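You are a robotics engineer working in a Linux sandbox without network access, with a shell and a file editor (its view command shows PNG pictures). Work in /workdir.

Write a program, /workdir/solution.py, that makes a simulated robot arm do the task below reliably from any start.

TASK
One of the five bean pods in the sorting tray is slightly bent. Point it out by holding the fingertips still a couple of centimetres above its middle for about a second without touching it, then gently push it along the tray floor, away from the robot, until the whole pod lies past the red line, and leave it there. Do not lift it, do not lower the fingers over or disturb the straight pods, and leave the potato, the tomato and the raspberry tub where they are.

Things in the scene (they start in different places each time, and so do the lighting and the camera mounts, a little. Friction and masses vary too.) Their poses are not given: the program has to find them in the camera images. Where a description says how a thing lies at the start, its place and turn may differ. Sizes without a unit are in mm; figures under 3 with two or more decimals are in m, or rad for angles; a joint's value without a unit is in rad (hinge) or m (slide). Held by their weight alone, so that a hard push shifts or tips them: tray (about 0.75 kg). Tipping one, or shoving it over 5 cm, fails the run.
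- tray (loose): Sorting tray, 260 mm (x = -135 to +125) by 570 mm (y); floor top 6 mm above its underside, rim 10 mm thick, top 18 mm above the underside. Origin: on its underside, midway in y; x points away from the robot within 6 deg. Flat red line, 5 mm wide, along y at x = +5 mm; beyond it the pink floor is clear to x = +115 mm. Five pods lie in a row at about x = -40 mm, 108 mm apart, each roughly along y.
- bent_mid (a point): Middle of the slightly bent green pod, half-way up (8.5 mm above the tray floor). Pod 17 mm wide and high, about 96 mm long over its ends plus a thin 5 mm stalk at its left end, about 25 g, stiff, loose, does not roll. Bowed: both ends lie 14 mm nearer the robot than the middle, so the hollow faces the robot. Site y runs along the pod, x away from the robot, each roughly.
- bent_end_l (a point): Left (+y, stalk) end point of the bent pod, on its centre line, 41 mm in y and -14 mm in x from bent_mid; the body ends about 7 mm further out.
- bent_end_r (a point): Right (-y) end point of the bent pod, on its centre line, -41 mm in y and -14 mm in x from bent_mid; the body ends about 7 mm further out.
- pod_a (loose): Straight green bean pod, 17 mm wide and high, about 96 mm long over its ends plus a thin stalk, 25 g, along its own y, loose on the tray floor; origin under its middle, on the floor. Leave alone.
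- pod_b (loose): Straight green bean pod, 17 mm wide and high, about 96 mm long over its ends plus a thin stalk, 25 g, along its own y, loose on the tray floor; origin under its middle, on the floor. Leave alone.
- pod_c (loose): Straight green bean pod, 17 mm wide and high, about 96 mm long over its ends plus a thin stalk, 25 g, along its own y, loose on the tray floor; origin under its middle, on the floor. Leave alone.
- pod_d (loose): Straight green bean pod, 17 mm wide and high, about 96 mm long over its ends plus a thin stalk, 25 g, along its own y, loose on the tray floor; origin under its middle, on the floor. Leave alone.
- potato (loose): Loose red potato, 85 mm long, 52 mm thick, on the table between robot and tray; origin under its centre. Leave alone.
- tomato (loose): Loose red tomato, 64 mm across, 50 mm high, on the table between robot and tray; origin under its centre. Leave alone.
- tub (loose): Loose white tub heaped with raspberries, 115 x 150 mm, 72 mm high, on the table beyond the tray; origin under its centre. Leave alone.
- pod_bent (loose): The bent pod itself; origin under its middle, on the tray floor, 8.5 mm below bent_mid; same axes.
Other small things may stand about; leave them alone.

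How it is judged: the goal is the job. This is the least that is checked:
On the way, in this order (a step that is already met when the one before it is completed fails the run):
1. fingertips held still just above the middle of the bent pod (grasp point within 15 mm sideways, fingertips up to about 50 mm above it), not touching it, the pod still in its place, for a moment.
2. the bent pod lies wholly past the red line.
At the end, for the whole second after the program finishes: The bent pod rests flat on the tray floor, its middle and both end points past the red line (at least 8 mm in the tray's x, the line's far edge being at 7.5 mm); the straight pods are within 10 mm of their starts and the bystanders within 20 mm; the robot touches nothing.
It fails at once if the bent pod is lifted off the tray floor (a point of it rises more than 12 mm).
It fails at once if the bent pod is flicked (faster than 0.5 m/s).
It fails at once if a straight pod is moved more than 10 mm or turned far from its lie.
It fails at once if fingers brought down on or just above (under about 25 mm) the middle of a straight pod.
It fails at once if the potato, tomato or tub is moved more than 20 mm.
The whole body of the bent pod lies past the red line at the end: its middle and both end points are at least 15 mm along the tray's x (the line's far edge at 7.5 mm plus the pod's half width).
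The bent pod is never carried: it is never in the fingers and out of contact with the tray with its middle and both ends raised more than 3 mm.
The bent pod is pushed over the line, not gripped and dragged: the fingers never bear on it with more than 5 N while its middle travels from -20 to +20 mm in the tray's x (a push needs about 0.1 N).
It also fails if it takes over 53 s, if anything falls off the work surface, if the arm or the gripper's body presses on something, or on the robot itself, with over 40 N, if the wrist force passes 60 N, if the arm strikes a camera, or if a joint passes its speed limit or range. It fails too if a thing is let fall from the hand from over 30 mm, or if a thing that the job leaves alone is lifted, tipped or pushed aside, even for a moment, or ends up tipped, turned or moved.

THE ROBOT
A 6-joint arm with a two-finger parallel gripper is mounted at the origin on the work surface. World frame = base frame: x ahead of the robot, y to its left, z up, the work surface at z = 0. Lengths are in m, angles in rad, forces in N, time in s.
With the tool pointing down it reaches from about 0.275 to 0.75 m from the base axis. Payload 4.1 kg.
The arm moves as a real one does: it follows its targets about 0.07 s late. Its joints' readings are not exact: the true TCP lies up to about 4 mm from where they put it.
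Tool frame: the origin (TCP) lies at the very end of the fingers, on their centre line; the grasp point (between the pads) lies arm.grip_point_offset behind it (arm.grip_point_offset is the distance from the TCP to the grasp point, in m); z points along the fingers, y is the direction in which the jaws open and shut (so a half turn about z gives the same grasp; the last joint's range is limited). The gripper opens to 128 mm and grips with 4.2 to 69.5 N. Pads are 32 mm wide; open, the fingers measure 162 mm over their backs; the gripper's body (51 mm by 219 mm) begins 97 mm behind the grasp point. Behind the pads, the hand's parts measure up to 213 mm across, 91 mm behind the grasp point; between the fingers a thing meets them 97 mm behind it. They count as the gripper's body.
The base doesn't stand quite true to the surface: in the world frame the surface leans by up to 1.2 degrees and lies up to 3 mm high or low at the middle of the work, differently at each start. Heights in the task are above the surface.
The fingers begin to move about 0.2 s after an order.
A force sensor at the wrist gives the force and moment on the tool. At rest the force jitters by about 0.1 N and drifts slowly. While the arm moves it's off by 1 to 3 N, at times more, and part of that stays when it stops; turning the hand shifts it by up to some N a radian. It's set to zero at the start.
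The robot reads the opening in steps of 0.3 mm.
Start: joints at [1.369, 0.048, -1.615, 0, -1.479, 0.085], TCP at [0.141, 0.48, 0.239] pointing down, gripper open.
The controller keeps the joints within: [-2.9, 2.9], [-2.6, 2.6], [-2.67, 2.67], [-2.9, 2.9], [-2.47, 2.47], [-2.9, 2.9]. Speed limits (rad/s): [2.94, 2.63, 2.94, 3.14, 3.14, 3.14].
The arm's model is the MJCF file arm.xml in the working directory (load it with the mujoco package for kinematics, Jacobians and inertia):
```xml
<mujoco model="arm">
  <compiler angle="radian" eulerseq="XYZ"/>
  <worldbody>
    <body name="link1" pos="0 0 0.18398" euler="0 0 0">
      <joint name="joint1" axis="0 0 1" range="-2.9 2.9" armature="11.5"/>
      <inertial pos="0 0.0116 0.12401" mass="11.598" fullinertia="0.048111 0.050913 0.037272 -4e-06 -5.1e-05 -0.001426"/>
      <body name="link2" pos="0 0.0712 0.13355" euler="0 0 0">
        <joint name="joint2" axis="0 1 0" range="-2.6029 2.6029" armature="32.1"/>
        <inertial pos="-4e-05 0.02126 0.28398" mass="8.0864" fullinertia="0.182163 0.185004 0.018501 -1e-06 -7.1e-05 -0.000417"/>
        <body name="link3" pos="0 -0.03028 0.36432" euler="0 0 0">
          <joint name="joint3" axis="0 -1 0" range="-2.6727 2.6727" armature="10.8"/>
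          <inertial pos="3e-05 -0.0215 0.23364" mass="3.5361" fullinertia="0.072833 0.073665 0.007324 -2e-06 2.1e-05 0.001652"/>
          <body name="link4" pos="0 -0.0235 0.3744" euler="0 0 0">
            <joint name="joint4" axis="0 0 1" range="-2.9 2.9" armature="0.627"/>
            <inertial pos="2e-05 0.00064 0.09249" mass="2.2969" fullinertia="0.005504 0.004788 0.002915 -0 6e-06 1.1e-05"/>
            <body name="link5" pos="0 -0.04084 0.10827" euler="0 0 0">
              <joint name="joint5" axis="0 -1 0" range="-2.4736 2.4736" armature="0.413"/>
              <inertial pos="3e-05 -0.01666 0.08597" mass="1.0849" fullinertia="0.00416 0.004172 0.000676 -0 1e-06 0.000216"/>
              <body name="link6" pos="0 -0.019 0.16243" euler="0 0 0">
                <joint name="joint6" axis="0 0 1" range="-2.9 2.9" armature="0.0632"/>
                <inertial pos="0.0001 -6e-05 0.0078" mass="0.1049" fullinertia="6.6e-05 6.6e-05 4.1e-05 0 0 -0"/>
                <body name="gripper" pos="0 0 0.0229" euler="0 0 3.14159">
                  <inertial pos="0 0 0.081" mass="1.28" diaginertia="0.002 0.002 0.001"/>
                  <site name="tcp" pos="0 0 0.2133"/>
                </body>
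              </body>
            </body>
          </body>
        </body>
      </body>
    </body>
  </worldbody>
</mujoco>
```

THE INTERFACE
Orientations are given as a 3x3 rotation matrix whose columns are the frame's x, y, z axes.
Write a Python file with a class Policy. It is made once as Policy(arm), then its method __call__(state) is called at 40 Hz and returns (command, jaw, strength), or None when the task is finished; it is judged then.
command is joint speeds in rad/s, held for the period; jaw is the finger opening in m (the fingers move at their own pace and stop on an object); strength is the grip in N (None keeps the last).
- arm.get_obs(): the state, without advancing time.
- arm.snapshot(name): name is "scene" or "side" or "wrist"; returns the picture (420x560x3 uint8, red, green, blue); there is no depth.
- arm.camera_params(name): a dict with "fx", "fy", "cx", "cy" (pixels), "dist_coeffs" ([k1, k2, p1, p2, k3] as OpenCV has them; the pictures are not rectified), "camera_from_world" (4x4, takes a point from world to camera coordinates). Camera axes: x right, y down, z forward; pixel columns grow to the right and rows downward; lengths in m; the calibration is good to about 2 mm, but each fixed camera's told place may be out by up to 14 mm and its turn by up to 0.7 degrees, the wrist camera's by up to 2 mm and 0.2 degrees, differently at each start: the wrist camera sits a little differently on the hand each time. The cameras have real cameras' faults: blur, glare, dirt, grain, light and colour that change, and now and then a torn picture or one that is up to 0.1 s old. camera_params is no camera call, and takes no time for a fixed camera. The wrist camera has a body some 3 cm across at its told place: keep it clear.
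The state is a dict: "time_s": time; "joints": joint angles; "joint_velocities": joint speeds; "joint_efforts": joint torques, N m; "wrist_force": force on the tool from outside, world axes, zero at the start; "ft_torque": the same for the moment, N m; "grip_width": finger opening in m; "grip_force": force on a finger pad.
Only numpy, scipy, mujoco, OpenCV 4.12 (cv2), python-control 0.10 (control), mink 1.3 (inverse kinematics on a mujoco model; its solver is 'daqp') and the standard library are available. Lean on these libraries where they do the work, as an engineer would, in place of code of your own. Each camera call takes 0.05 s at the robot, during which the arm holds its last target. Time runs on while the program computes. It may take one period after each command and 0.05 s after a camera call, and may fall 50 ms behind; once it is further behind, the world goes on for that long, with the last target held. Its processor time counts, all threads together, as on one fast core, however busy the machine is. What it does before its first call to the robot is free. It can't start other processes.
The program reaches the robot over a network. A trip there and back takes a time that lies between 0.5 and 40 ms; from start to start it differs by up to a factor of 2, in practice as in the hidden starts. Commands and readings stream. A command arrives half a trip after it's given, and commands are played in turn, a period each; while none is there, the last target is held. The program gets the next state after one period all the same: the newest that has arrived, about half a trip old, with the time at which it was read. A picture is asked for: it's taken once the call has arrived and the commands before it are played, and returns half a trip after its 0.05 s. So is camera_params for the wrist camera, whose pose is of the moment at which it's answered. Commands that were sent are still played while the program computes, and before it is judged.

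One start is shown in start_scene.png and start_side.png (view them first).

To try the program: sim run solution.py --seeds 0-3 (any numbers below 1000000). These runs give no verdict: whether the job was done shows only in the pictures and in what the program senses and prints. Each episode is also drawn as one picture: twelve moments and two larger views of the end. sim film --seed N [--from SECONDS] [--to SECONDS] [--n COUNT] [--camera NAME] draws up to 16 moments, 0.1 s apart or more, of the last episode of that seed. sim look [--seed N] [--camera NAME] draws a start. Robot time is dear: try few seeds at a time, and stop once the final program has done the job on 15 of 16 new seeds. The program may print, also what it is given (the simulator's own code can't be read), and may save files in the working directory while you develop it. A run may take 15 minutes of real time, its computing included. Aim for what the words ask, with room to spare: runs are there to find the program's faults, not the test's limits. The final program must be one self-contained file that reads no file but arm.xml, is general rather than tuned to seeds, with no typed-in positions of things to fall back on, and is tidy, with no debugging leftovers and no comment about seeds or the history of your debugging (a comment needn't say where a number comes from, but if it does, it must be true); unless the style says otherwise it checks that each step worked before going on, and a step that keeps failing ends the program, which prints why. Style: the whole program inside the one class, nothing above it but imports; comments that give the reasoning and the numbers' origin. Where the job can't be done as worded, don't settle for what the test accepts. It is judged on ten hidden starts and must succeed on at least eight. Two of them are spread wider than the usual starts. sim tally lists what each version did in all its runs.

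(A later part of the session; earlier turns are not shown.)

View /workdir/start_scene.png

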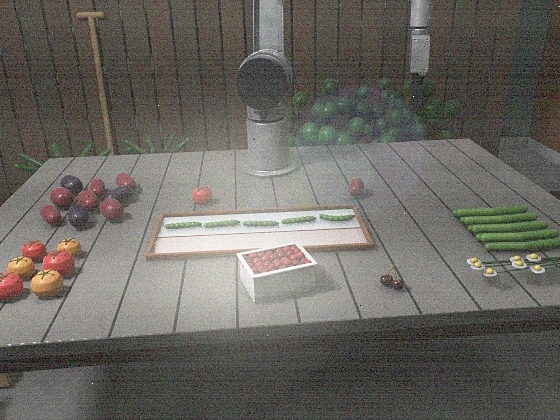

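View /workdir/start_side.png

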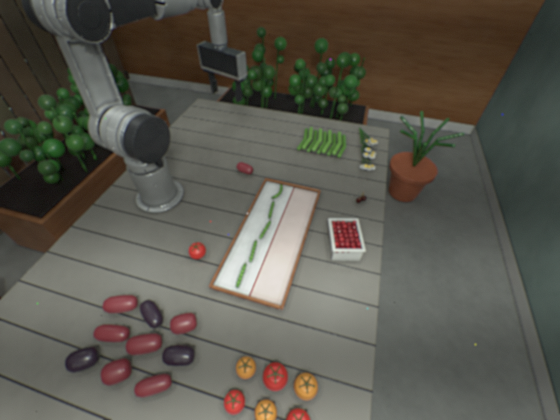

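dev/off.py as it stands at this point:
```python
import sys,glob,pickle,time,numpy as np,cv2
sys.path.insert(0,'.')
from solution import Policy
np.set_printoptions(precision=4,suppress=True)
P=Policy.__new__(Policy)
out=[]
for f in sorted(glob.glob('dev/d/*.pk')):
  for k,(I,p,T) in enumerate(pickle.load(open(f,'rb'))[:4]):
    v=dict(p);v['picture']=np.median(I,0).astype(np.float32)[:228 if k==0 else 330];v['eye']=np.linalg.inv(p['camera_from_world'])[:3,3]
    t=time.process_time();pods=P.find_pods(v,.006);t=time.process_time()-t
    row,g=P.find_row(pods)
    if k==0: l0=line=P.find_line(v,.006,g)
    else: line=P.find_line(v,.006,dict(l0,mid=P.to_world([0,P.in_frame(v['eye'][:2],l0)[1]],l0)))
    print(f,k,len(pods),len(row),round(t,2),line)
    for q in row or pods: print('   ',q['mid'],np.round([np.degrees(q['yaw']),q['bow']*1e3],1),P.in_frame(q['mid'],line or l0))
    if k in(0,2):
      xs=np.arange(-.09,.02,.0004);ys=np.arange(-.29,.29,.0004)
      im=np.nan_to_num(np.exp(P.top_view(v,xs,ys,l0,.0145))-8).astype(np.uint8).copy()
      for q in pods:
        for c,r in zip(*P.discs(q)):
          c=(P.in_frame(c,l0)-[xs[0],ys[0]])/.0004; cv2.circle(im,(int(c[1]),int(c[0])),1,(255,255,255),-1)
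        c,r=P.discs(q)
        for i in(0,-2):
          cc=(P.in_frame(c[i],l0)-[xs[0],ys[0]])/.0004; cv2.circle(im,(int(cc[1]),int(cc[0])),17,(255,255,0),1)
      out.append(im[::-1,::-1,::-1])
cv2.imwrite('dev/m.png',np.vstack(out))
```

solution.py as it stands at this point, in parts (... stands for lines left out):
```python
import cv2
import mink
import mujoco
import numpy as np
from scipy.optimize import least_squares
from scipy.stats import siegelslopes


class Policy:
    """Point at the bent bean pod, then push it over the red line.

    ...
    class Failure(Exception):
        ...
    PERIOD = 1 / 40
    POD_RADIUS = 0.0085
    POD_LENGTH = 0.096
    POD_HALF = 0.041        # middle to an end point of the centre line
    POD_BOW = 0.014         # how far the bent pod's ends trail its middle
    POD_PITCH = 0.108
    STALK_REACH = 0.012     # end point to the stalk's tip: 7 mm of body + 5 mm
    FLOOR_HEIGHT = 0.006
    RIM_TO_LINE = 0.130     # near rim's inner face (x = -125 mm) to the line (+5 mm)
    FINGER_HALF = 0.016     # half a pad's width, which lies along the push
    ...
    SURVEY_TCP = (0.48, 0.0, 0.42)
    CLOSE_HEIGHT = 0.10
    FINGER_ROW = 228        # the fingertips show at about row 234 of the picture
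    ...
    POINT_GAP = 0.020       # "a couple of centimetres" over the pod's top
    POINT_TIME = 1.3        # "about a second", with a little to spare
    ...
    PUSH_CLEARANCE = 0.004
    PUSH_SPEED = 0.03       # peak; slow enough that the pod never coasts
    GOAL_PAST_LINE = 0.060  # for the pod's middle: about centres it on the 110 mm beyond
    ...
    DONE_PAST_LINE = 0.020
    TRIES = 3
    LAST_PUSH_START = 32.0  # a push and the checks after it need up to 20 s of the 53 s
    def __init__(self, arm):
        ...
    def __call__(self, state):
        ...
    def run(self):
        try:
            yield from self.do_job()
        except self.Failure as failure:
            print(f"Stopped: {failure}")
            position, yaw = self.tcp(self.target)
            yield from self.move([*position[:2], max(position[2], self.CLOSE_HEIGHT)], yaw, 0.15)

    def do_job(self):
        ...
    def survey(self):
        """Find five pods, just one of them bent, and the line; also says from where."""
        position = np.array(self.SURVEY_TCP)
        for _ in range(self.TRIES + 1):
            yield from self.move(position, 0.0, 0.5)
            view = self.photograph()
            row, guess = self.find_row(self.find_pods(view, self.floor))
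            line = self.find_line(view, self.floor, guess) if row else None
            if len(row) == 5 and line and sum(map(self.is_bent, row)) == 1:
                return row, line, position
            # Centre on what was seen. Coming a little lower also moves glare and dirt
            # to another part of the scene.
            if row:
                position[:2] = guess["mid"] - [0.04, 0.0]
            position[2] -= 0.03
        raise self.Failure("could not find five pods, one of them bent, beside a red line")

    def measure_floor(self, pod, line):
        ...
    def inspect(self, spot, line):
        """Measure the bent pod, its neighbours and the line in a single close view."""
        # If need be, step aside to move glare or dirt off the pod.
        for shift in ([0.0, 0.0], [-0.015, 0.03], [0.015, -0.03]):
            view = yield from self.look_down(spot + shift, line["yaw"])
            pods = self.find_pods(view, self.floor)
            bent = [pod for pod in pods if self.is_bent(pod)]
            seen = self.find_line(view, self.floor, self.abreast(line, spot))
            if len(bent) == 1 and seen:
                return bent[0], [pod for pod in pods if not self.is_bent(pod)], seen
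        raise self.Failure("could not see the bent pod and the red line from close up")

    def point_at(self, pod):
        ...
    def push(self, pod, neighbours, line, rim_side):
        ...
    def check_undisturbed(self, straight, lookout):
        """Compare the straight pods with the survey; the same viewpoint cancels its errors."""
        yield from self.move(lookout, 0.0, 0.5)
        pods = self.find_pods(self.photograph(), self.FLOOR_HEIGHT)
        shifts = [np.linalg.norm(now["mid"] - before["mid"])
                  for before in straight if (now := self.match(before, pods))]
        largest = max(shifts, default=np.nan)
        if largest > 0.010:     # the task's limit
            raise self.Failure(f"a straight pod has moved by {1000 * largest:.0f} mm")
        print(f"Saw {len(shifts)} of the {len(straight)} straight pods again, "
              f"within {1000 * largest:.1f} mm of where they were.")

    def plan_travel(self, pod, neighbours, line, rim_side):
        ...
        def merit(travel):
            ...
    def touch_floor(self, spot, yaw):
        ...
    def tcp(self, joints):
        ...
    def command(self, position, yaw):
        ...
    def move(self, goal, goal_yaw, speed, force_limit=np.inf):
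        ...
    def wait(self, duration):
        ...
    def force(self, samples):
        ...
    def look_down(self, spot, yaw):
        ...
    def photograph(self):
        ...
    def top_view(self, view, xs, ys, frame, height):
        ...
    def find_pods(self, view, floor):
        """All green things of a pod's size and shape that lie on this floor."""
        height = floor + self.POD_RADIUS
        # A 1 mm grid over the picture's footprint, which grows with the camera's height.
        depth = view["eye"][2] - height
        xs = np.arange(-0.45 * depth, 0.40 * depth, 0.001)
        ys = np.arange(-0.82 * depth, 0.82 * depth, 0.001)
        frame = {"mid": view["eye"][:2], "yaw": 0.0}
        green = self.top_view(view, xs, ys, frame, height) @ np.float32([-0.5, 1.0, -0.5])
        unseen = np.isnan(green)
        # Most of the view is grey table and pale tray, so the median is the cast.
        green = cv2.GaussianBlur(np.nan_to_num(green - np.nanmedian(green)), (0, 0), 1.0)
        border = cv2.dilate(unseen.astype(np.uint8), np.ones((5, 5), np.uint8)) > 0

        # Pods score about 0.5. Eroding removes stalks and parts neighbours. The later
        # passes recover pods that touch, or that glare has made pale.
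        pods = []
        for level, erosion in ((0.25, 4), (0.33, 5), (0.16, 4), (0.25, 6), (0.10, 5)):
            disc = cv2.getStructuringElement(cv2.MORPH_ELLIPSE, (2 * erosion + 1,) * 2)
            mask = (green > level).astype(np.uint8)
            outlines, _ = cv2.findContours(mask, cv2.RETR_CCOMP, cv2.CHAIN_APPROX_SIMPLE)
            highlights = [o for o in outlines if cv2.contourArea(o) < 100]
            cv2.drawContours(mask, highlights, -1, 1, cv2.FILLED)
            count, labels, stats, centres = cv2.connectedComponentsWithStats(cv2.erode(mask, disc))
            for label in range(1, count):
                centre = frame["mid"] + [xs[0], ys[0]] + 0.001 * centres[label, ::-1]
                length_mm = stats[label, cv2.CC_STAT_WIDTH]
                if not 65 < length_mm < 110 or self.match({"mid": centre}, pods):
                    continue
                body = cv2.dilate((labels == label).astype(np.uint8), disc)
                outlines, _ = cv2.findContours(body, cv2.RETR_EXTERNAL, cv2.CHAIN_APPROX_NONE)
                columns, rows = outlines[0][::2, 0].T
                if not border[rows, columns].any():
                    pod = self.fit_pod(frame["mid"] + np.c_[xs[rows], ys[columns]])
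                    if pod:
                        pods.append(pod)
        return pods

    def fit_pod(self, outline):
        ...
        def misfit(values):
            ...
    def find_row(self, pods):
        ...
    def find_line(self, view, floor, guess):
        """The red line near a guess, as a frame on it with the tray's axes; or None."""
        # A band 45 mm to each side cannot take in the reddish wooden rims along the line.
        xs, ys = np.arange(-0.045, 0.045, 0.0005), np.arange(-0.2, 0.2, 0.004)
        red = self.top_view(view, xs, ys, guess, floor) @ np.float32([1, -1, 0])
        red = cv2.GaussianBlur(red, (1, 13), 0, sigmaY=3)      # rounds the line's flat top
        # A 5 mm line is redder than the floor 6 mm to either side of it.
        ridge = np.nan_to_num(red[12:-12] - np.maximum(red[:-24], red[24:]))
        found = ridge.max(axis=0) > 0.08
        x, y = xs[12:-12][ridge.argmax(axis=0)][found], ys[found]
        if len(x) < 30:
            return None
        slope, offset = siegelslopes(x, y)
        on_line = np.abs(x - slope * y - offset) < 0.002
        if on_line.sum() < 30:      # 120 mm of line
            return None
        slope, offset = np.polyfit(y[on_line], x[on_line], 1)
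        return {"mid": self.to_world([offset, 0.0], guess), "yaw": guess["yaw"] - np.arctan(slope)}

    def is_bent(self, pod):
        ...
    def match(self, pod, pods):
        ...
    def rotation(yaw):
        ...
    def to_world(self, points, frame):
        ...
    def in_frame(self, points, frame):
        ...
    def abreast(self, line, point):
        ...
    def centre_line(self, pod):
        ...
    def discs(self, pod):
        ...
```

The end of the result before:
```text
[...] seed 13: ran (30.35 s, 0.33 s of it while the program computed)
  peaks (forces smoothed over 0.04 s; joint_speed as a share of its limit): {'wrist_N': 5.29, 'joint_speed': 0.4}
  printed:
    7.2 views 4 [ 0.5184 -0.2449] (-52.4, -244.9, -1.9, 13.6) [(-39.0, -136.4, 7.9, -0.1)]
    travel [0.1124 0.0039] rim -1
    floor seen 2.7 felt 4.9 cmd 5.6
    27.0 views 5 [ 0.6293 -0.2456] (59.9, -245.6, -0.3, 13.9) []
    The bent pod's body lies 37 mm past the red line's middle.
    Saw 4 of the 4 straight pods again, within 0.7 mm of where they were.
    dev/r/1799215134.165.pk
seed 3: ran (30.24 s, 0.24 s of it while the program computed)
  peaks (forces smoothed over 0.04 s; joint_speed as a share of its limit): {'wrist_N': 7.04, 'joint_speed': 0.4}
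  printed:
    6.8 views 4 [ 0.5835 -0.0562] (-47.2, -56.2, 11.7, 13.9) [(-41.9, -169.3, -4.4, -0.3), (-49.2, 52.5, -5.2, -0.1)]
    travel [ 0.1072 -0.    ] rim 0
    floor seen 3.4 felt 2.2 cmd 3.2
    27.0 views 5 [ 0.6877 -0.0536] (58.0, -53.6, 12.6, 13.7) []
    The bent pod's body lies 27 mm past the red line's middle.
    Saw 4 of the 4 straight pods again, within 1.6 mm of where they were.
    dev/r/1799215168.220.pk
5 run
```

```bash
cd /workdir; cat > dev/chk.py <<'E'
import sys,glob,pickle,numpy as np,cv2
sys.path.insert(0,'.')
from solution import Policy
np.set_printoptions(precision=1,suppress=True,linewidth=200)
P=Policy.__new__(Policy);out=[]
for f in sys.argv[1:]:
    L,V=pickle.load(open(f,'rb'))
    b=V[-1]; a=[v for v in V[:-1] if v['eye'][2]>.45][-1]
    row,g=P.find_row(P.find_pods(a,.006)); l=P.find_line(a,.006,g)
    r=[]
    for q in row:
        if P.is_bent(q): r.append('BENT');continue
        xs=np.arange(-.018,.018,.0005);ys=np.arange(-.047,.047,.0005)
        A,B=[cv2.GaussianBlur(np.nan_to_num(P.top_view(v,xs,ys,q,.0145)[...,1]),(0,0),1) for v in(a,b)]
        _,W=cv2.findTransformECC(A,B,np.eye(2,3,dtype=np.float32),cv2.MOTION_EUCLIDEAN)
        c=np.array([len(ys)/2,len(xs)/2]);d=(W[:,:2]@c+W[:,2]-c)*.5
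        r.append('(%.1f %.1f %.1fdeg)'%(d[1],d[0],np.degrees(W[1,0])))
    print(f[-10:],*r)
    xs=np.arange(-.085,.12,.001);ys=np.arange(-.29,.29,.001)
    im=[np.nan_to_num(np.exp(P.top_view(v,xs,ys,l,.0145))-8).astype(np.uint8)[::-1,::-1,::-1] for v in(a,b)]
    out.append(np.hstack(im+[np.clip(128+2*(im[1].astype(int)-im[0]),0,255).astype(np.uint8)]))
cv2.imwrite('dev/m.png',np.vstack(out))
E
python3 dev/chk.py $(ls dev/r/*.pk | tail -5)
```

View /workdir/dev/m.png

```text
133.943.pk (1.5 -0.1 -0.0deg) BENT (1.6 0.8 -0.0deg) (1.1 1.0 -0.3deg) (1.5 1.1 -0.1deg)
134.165.pk BENT (0.7 -0.5 0.8deg) (0.7 -0.5 -0.2deg) (0.7 0.2 0.2deg) (0.8 -0.0 -0.5deg)
135.030.pk (1.7 0.6 -0.2deg) (1.5 0.7 -0.1deg) BENT (1.3 0.9 -0.0deg) (0.5 1.9 -0.5deg)
136.255.pk (1.6 -0.6 -0.1deg) (1.6 -0.2 0.6deg) BENT (1.8 0.4 0.2deg) (1.3 0.8 0.7deg)
168.220.pk (0.9 -0.4 0.6deg) (0.8 -0.3 0.7deg) BENT (0.7 -0.0 -0.4deg) (1.0 0.4 0.3deg)
```

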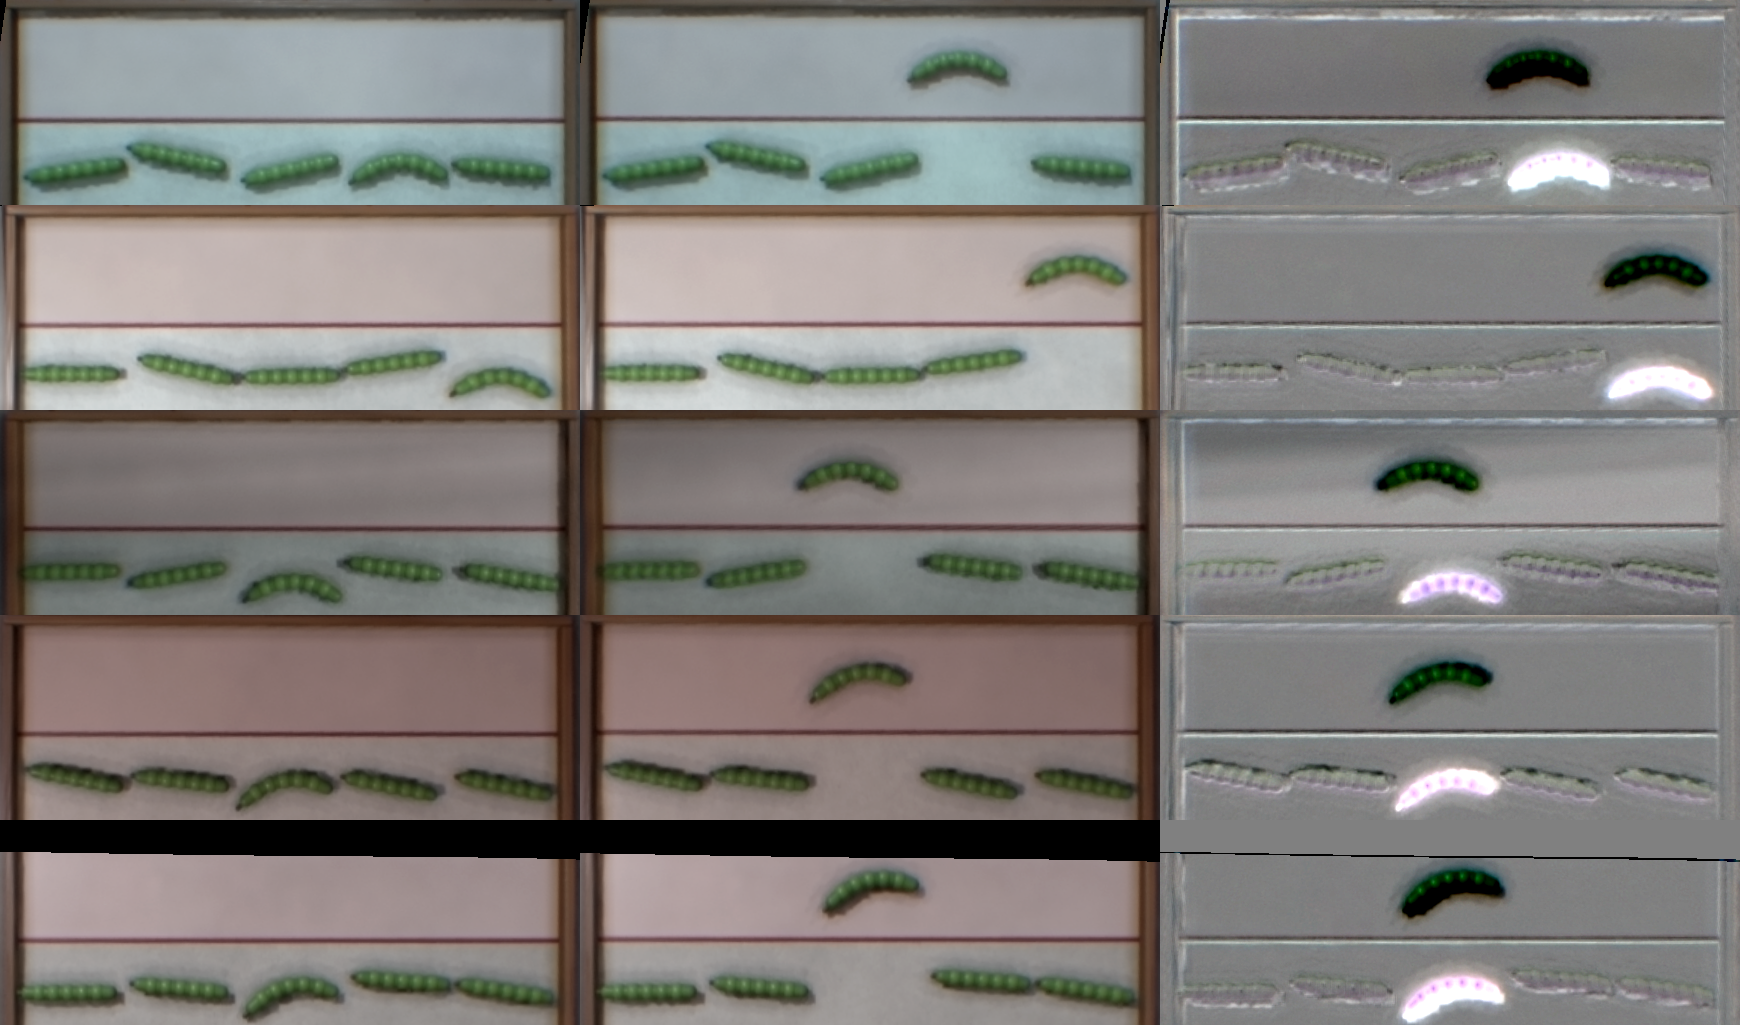

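```bash
cd /workdir; python3 - <<'E'
s=open('solution.py').read()
def rep(a,b):
    global s
    assert s.count(a)==1,a
    s=s.replace(a,b)
rep('''        for _ in range(self.TRIES + 1):
            yield from self.move(position, 0.0, 0.5)''','''        for attempt in range(self.TRIES + 1):
            yield from self.move(position, 0.0, 0.5)''')
rep('''            # Centre on what was seen. Coming a little lower also moves glare and dirt
            # to another part of the scene.
            if row:
                position[:2] = guess["mid"] - [0.04, 0.0]
''','''            # Centre on what was seen, or else try further out and nearer in by turns.
            # Coming a little lower also moves glare and dirt to another part of the scene.
            if row:
                position[:2] = guess["mid"] - [0.04, 0.0]
            else:
                position[0] = self.SURVEY_TCP[0] + 0.12 * (-1) ** attempt
''')
rep('''            yield from self.move([*position[:2], max(position[2], self.CLOSE_HEIGHT)], yaw, 0.15)
''','''            with suppress(self.Failure):    # leave the fingers clear, if the reach allows
                yield from self.move([*position[:2], max(position[2], self.CLOSE_HEIGHT)], yaw, 0.1)
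''')
rep("import cv2\n","from contextlib import suppress\n\nimport cv2\n")
rep("the same viewpoint cancels its errors","the same viewpoint cancels most errors")
open('solution.py','w').write(s)
E
cat > dev/stress.py <<'E'
import sys,glob,pickle,numpy as np,cv2
sys.path.insert(0,'.')
from solution import Policy
P=Policy.__new__(Policy);rng=np.random.default_rng(0)
Y,X=np.mgrid[:228,:560]
A={'none':lambda I:I,'dark':lambda I:I*.35+rng.normal(0,2,I.shape),'bright':lambda I:I*1.8,'blur':lambda I:cv2.GaussianBlur(I,(0,0),1.8),
'haze':lambda I:I*.6+70,'noise':lambda I:I+rng.normal(0,8,I.shape),'cast':lambda I:I*[1.2,.85,1.1],
'glare':lambda I:I+110*np.exp(-((X-rng.uniform(150,400))**2+(Y-130)**2)/2/60**2)[...,None]}
R=[pickle.load(open(f,'rb'))[1] for f in sorted(glob.glob('dev/r/*.pk'))]
for n,a in A.items():
    s=c=0;err=[]
    for V in R:
        m=lambda v:dict(v,picture=np.clip(a(v['picture']),0,255).astype(np.float32))
        v=m(V[0]);row,g=P.find_row(P.find_pods(v,.006));s+=bool(len(row)==5 and P.find_line(v,.006,g) and sum(map(P.is_bent,row))==1)
        r0,g0=P.find_row(P.find_pods(V[0],.006));l0=P.find_line(V[0],.006,g0)
        b0=[p for p in P.find_pods(V[3],.006) if P.is_bent(p)][0]
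        v=m(V[3]);b=[p for p in P.find_pods(v,.006) if P.is_bent(p)];l=P.find_line(v,.006,P.abreast(l0,b0['mid']))
        if len(b)==1 and l: c+=1;err.append(np.linalg.norm(b[0]['mid']-b0['mid'])*1e3)
    print(n,s,c,len(R),round(max(err),1))
E
python3 dev/stress.py
cat solution.py dev/tail.py - > dev/dbg2.py <<'E'
    n=0
    SURVEY_TCP=(0.48,0.25,0.42)
_pt=Policy.plan_travel
def short(s,*a):
    s.n+=1; return _pt(s,*a)*(0.5 if s.n==1 else 1)
Policy.plan_travel=short
E
sim run dev/dbg2.py --seeds 6
```

```text
none 8 8 8 0.0
dark 8 8 8 2.1
bright 7 8 8 1.5
blur 6 8 8 1.0
haze 0 8 8 3.6
noise 8 8 8 0.5
cast 8 8 8 0.4
glare 8 8 8 5.9
seed 6: ran (8.21 s, 0.34 s of it while the program computed)
  peaks (forces smoothed over 0.04 s; joint_speed as a share of its limit): {'wrist_N': 4.14, 'joint_speed': 0.29}
  printed:
    Stopped: could not find five pods, one of them bent, beside a red line
    dev/r/1799215263.428.pk
seed 6 drawn, picture: /workdir/pics/film_14_6.png
1 run
```

```bash
cd /workdir; cat > dev/v.py <<'E'
import sys,pickle,numpy as np,cv2
sys.path.insert(0,'.')
from solution import Policy
np.set_printoptions(precision=3,suppress=True)
P=Policy.__new__(Policy)
V=pickle.load(open(sys.argv[1],'rb'))[1]
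for v in V:
    pods=P.find_pods(v,.006);row,g=P.find_row(pods);print(v['eye'],[(p['mid'],round(p['bow']*1e3)) for p in pods],len(row),g and P.find_line(v,.006,g))
cv2.imwrite('dev/m.png',cv2.resize(np.vstack([v['picture'] for v in V])[...,::-1].astype(np.uint8),None,fx=2,fy=2))
E
python3 dev/v.py dev/r/1799215263.428.pk
```

View /workdir/dev/m.png

```text
[0.555 0.268 0.614] [(array([ 0.615, -0.027]), 13), (array([0.628, 0.081]), 0)] 2 {'mid': array([0.67 , 0.021]), 'yaw': np.float64(-0.028563516737111036)}
[0.701 0.041 0.585] [(array([ 0.615, -0.025]), 13), (array([ 0.612, -0.122]), 0), (array([ 0.62 , -0.242]), 0), (array([0.629, 0.077]), 0)] 4 {'mid': array([ 0.667, -0.079]), 'yaw': np.float64(-0.02766599849415234)}
[ 0.701 -0.059  0.553] [(array([ 0.622, -0.344]), 0), (array([ 0.611, -0.122]), 0), (array([ 0.619, -0.242]), 0)] 3 {'mid': array([ 0.662, -0.234]), 'yaw': np.float64(-0.02810710812018568)}
[ 0.698 -0.213  0.526] [(array([0.629, 0.087]), 0), (array([ 0.616, -0.023]), 14), (array([ 0.623, -0.342]), 0), (array([ 0.62 , -0.244]), -1)] 4 {'mid': array([ 0.666, -0.131]), 'yaw': np.float64(-0.027270847595974042)}
```

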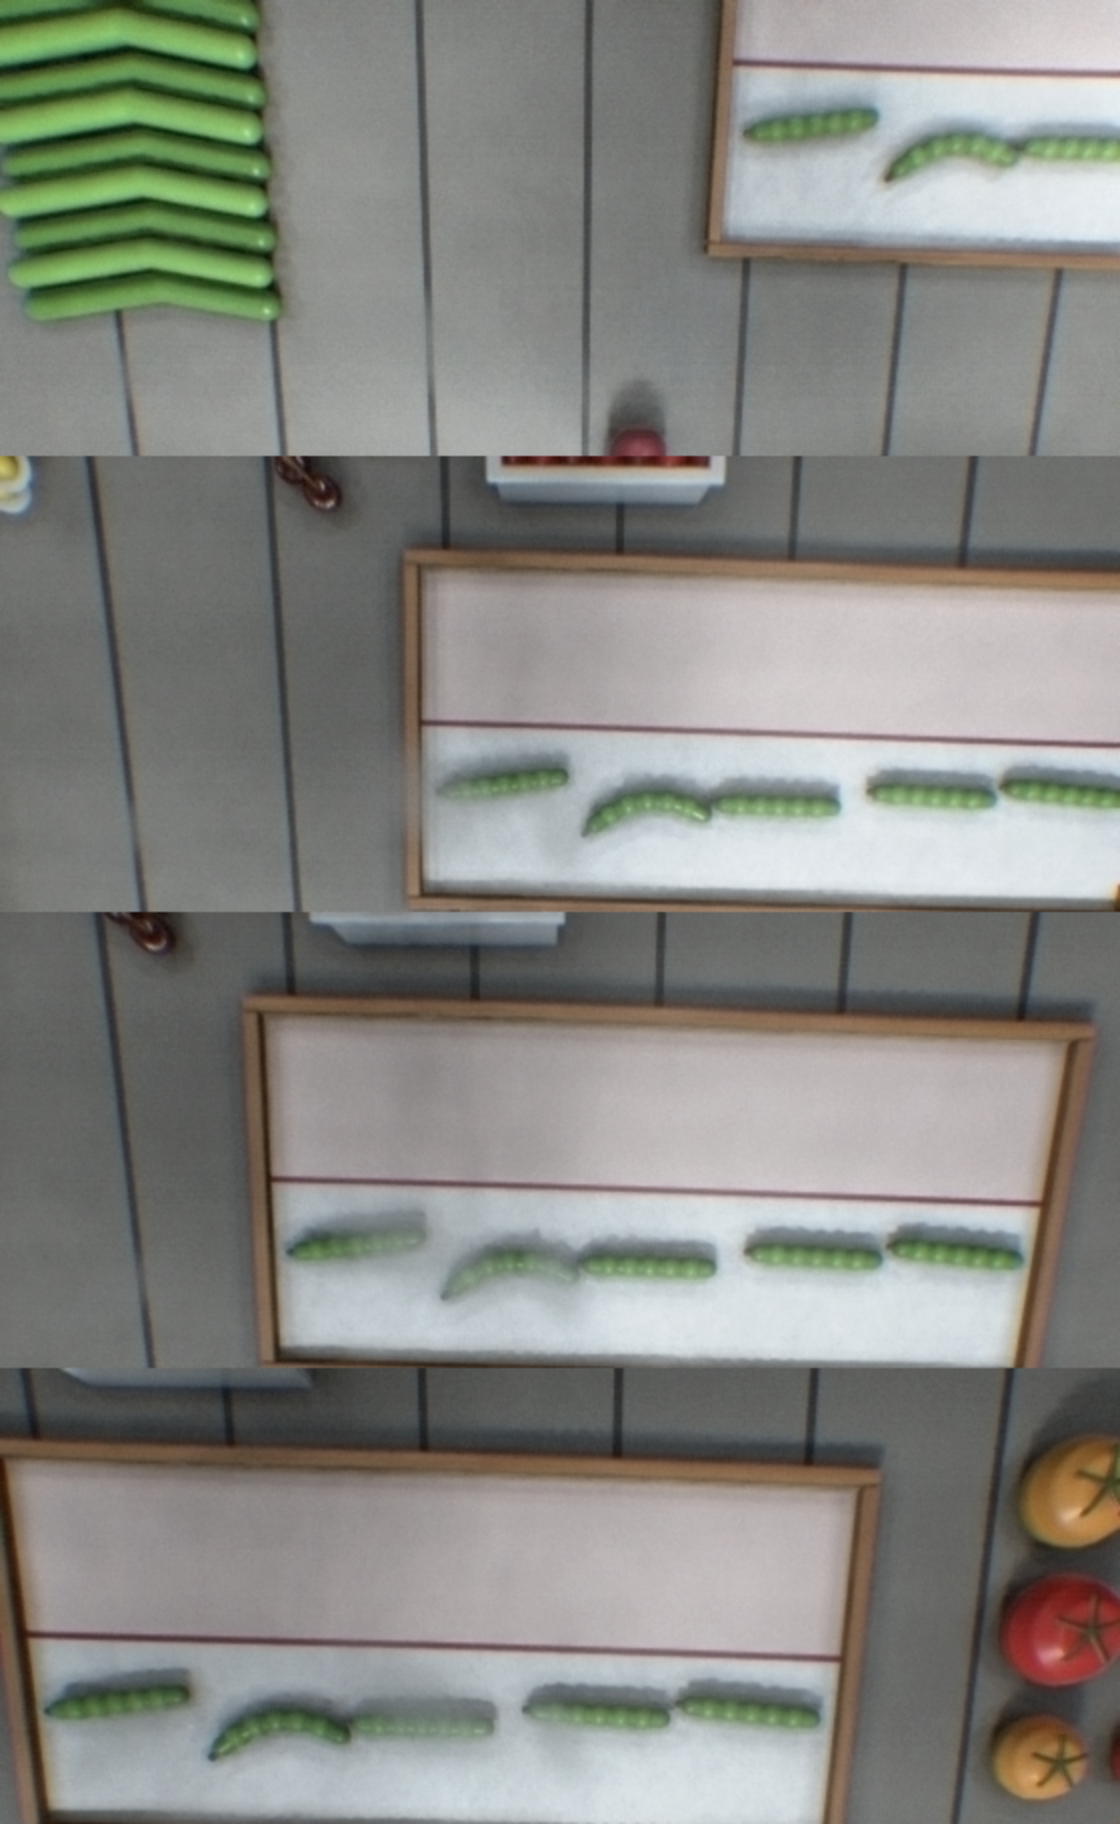

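```bash
cd /workdir; python3 - <<'E'
s=open('solution.py').read()
def between(a,b,new):
    global s
    i=s.index(a);j=s.index(b,i);s=s[:i]+new+s[j:]
def rep(a,b):
    global s
    assert s.count(a)==1,a
    s=s.replace(a,b)
between("        # Most of the view is grey table","            disc = cv2.getStr",'''        border = cv2.dilate(unseen.astype(np.uint8), np.ones((5, 5), np.uint8)) > 0
        green = cv2.GaussianBlur(np.where(unseen, np.nanmedian(green), green), (0, 0), 1.0)
        # Pods fill well under half of a 66 mm square, so its median is the floor's tint.
        green -= cv2.resize(median_filter(green[::6, ::6], 11), green.shape[::-1])
        # A pod then scores about 0.5, but as little as 0.1 behind glare or a smudge on
        # the lens, so each place is judged against the greenest one within 10 mm.
        peak = cv2.dilate(cv2.GaussianBlur(green, (0, 0), 2.0), np.ones((21, 21), np.uint8))
        green /= np.maximum(peak, 0.08)

        # Eroding removes stalks and parts neighbours. The later passes recover pods
        # that touch end to end, or that are broken up by highlights.
        pods = []
        for level, erosion in ((0.5, 4), (0.62, 4), (0.5, 6), (0.35, 4), (0.62, 5), (0.35, 6)):
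''')
rep("from scipy.optimize","from scipy.ndimage import median_filter\nfrom scipy.optimize")
rep('''        position = np.array(self.SURVEY_TCP)
''','''        position, pods = np.array(self.SURVEY_TCP), []
''')
rep('''            row, guess = self.find_row(self.find_pods(view, self.floor))
''','''            # A pod that this view misses may have shown in an earlier one.
            seen = self.find_pods(view, self.floor)
            pods = seen + [pod for pod in pods if not self.match(pod, seen)]
            row, guess = self.find_row(pods)
''')
rep("([0.0, 0.0], [-0.015, 0.03], [0.015, -0.03])","([0.0, 0.0], [-0.015, 0.07], [0.015, -0.07])")
open('solution.py','w').write(s)
E
python3 dev/v.py dev/r/1799215263.428.pk; mv dev/r/1799215263.428.pk dev/smudge.pk; python3 dev/stress.py; python3 dev/off.py >/dev/null
```

View /workdir/dev/m.png

```text
[0.555 0.268 0.614] [(array([ 0.615, -0.028]), 12), (array([0.628, 0.081]), 0)] 2 {'mid': array([0.67 , 0.021]), 'yaw': np.float64(-0.028723801798790347)}
[0.701 0.041 0.585] [(array([ 0.615, -0.026]), 13), (array([ 0.612, -0.122]), 0), (array([ 0.62 , -0.242]), 0), (array([0.629, 0.08 ]), 1)] 4 {'mid': array([ 0.667, -0.079]), 'yaw': np.float64(-0.02761855823602081)}
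[ 0.701 -0.059  0.553] [(array([ 0.612, -0.122]), 0), (array([ 0.622, -0.342]), 0), (array([ 0.619, -0.241]), 0), (array([0.626, 0.084]), -1), (array([ 0.615, -0.022]), 14)] 5 {'mid': array([ 0.665, -0.129]), 'yaw': np.float64(-0.027705090992367117)}
[ 0.698 -0.213  0.526] [(array([ 0.616, -0.023]), 14), (array([ 0.612, -0.122]), -1), (array([ 0.623, -0.342]), 0), (array([ 0.621, -0.24 ]), 0), (array([0.629, 0.085]), 0)] 5 {'mid': array([ 0.666, -0.129]), 'yaw': np.float64(-0.02745861619526144)}
none 8 8 8 0.0
dark 8 8 8 0.6
bright 7 8 8 5.2
blur 6 8 8 0.3
haze 0 8 8 1.2
noise 8 8 8 0.5
cast 8 8 8 0.8
glare 8 8 8 1.0
```

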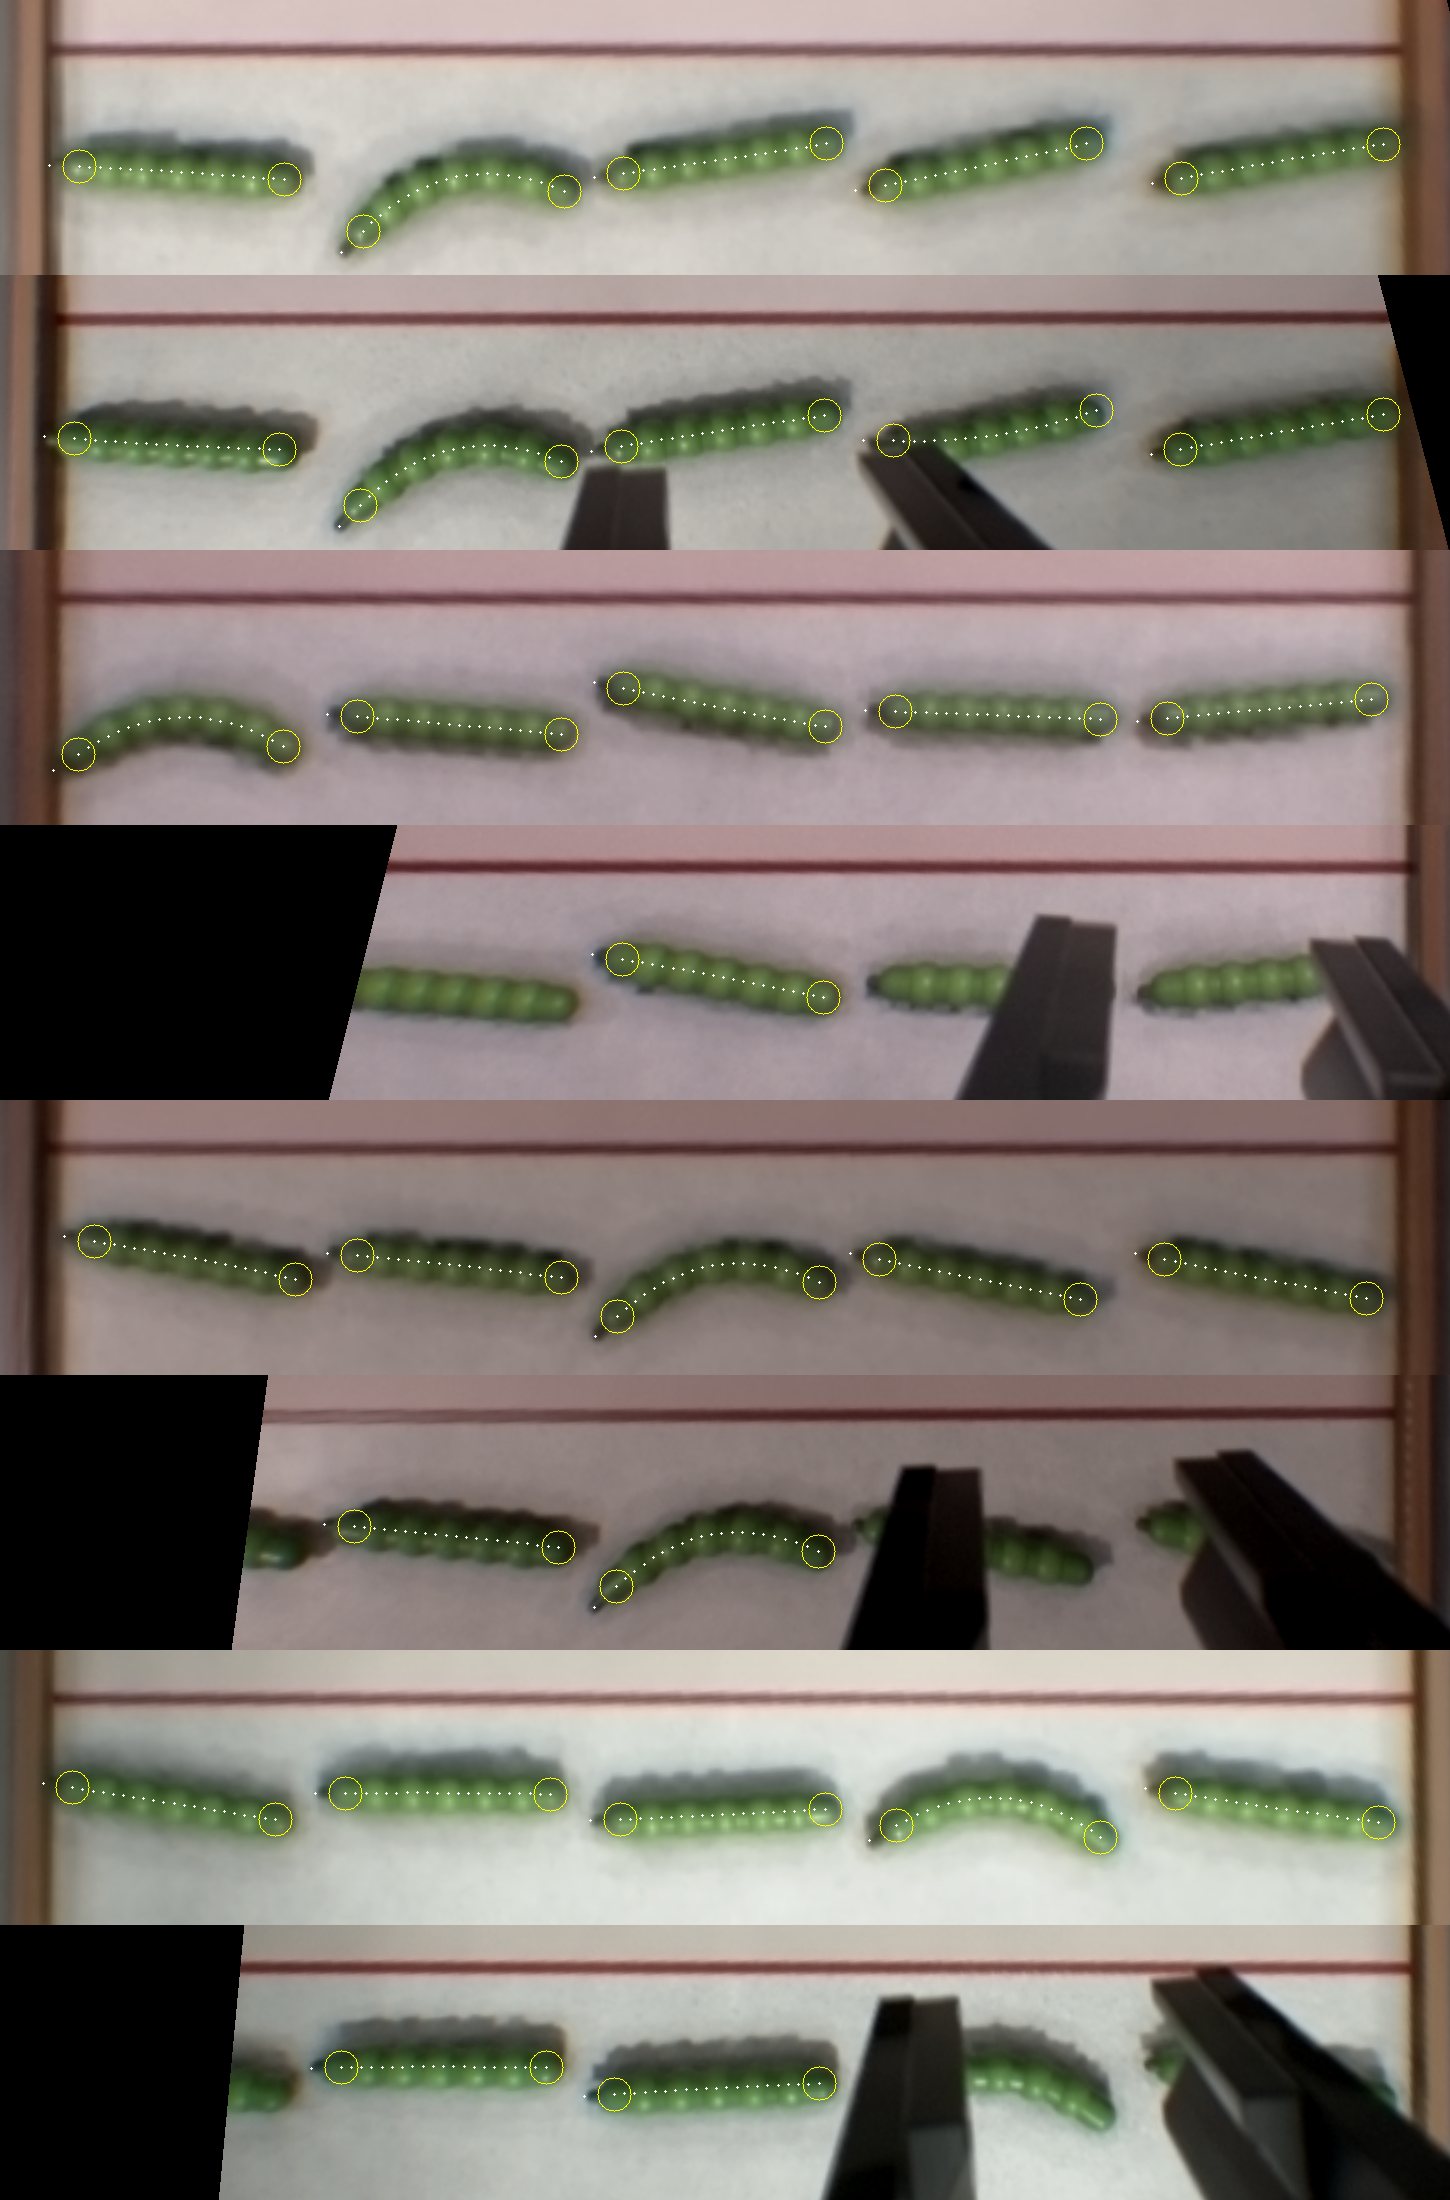

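```bash
cd /workdir; python3 - <<'E'
s=open('solution.py').read()
a='''        found = ridge.max(axis=0) > 0.08
'''
assert a in s
s=s.replace(a,'''        strength = ridge.max(axis=0)
        found = strength > max(0.02, 0.35 * np.percentile(strength, 75))
''')
open('solution.py','w').write(s)
E
python3 dev/stress.py
cat solution.py dev/tail.py - > dev/dbg2.py <<'E'
    n=0
    SURVEY_TCP=(0.48,0.25,0.42)
_pt=Policy.plan_travel
def short(s,*a):
    s.n+=1; return _pt(s,*a)*(0.5 if s.n==1 else 1)
Policy.plan_travel=short
E
sim run dev/dbg2.py --seeds 6;  python3 dev/chk.py $(ls dev/r/*.pk | tail -1)
```

```text
none 8 8 8 0.0
dark 8 8 8 0.6
bright 8 8 8 5.2
blur 8 8 8 0.3
haze 8 8 8 1.2
noise 8 8 8 0.5
cast 8 8 8 0.8
glare 8 8 8 1.0
seed 6: ran (41.93 s, 0.44 s of it while the program computed)
  peaks (forces smoothed over 0.04 s; joint_speed as a share of its limit): {'wrist_N': 6.11, 'joint_speed': 0.39}
  printed:
    8.8 views 6 [ 0.617 -0.024] (-52.4, -24.0, 7.6, 13.5) [(-53.0, -123.1, -0.2, -0.1), (-43.1, 83.4, 8.8, -0.3)]
    travel [0.1124 0.0158] rim 0
    floor seen 4.9 felt 7.2 cmd 8.3
    25.4 views 7 [ 0.6701 -0.0177] (2.0, -17.7, 8.0, 13.7) [(-53.1, -122.5, -0.4, 0.1), (-44.0, 89.0, 8.3, 1.5)]
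    travel [0.058 0.   ] rim 0
    floor seen 4.9 felt 6.5 cmd 7.6
    39.0 views 8 [ 0.7244 -0.0193] (56.5, -19.3, 8.2, 13.8) []
    The bent pod's body lies 28 mm past the red line's middle.
    Saw 4 of the 4 straight pods again, within 3.9 mm of where they were.
    dev/r/1799215407.287.pk
seed 6 drawn, picture: /workdir/pics/film_15_6.png
1 run
407.287.pk (3.5 -1.3 -0.2deg) (3.5 -0.5 -0.7deg) (3.2 -0.1 0.2deg) BENT (2.8 2.2 -0.3deg)
```

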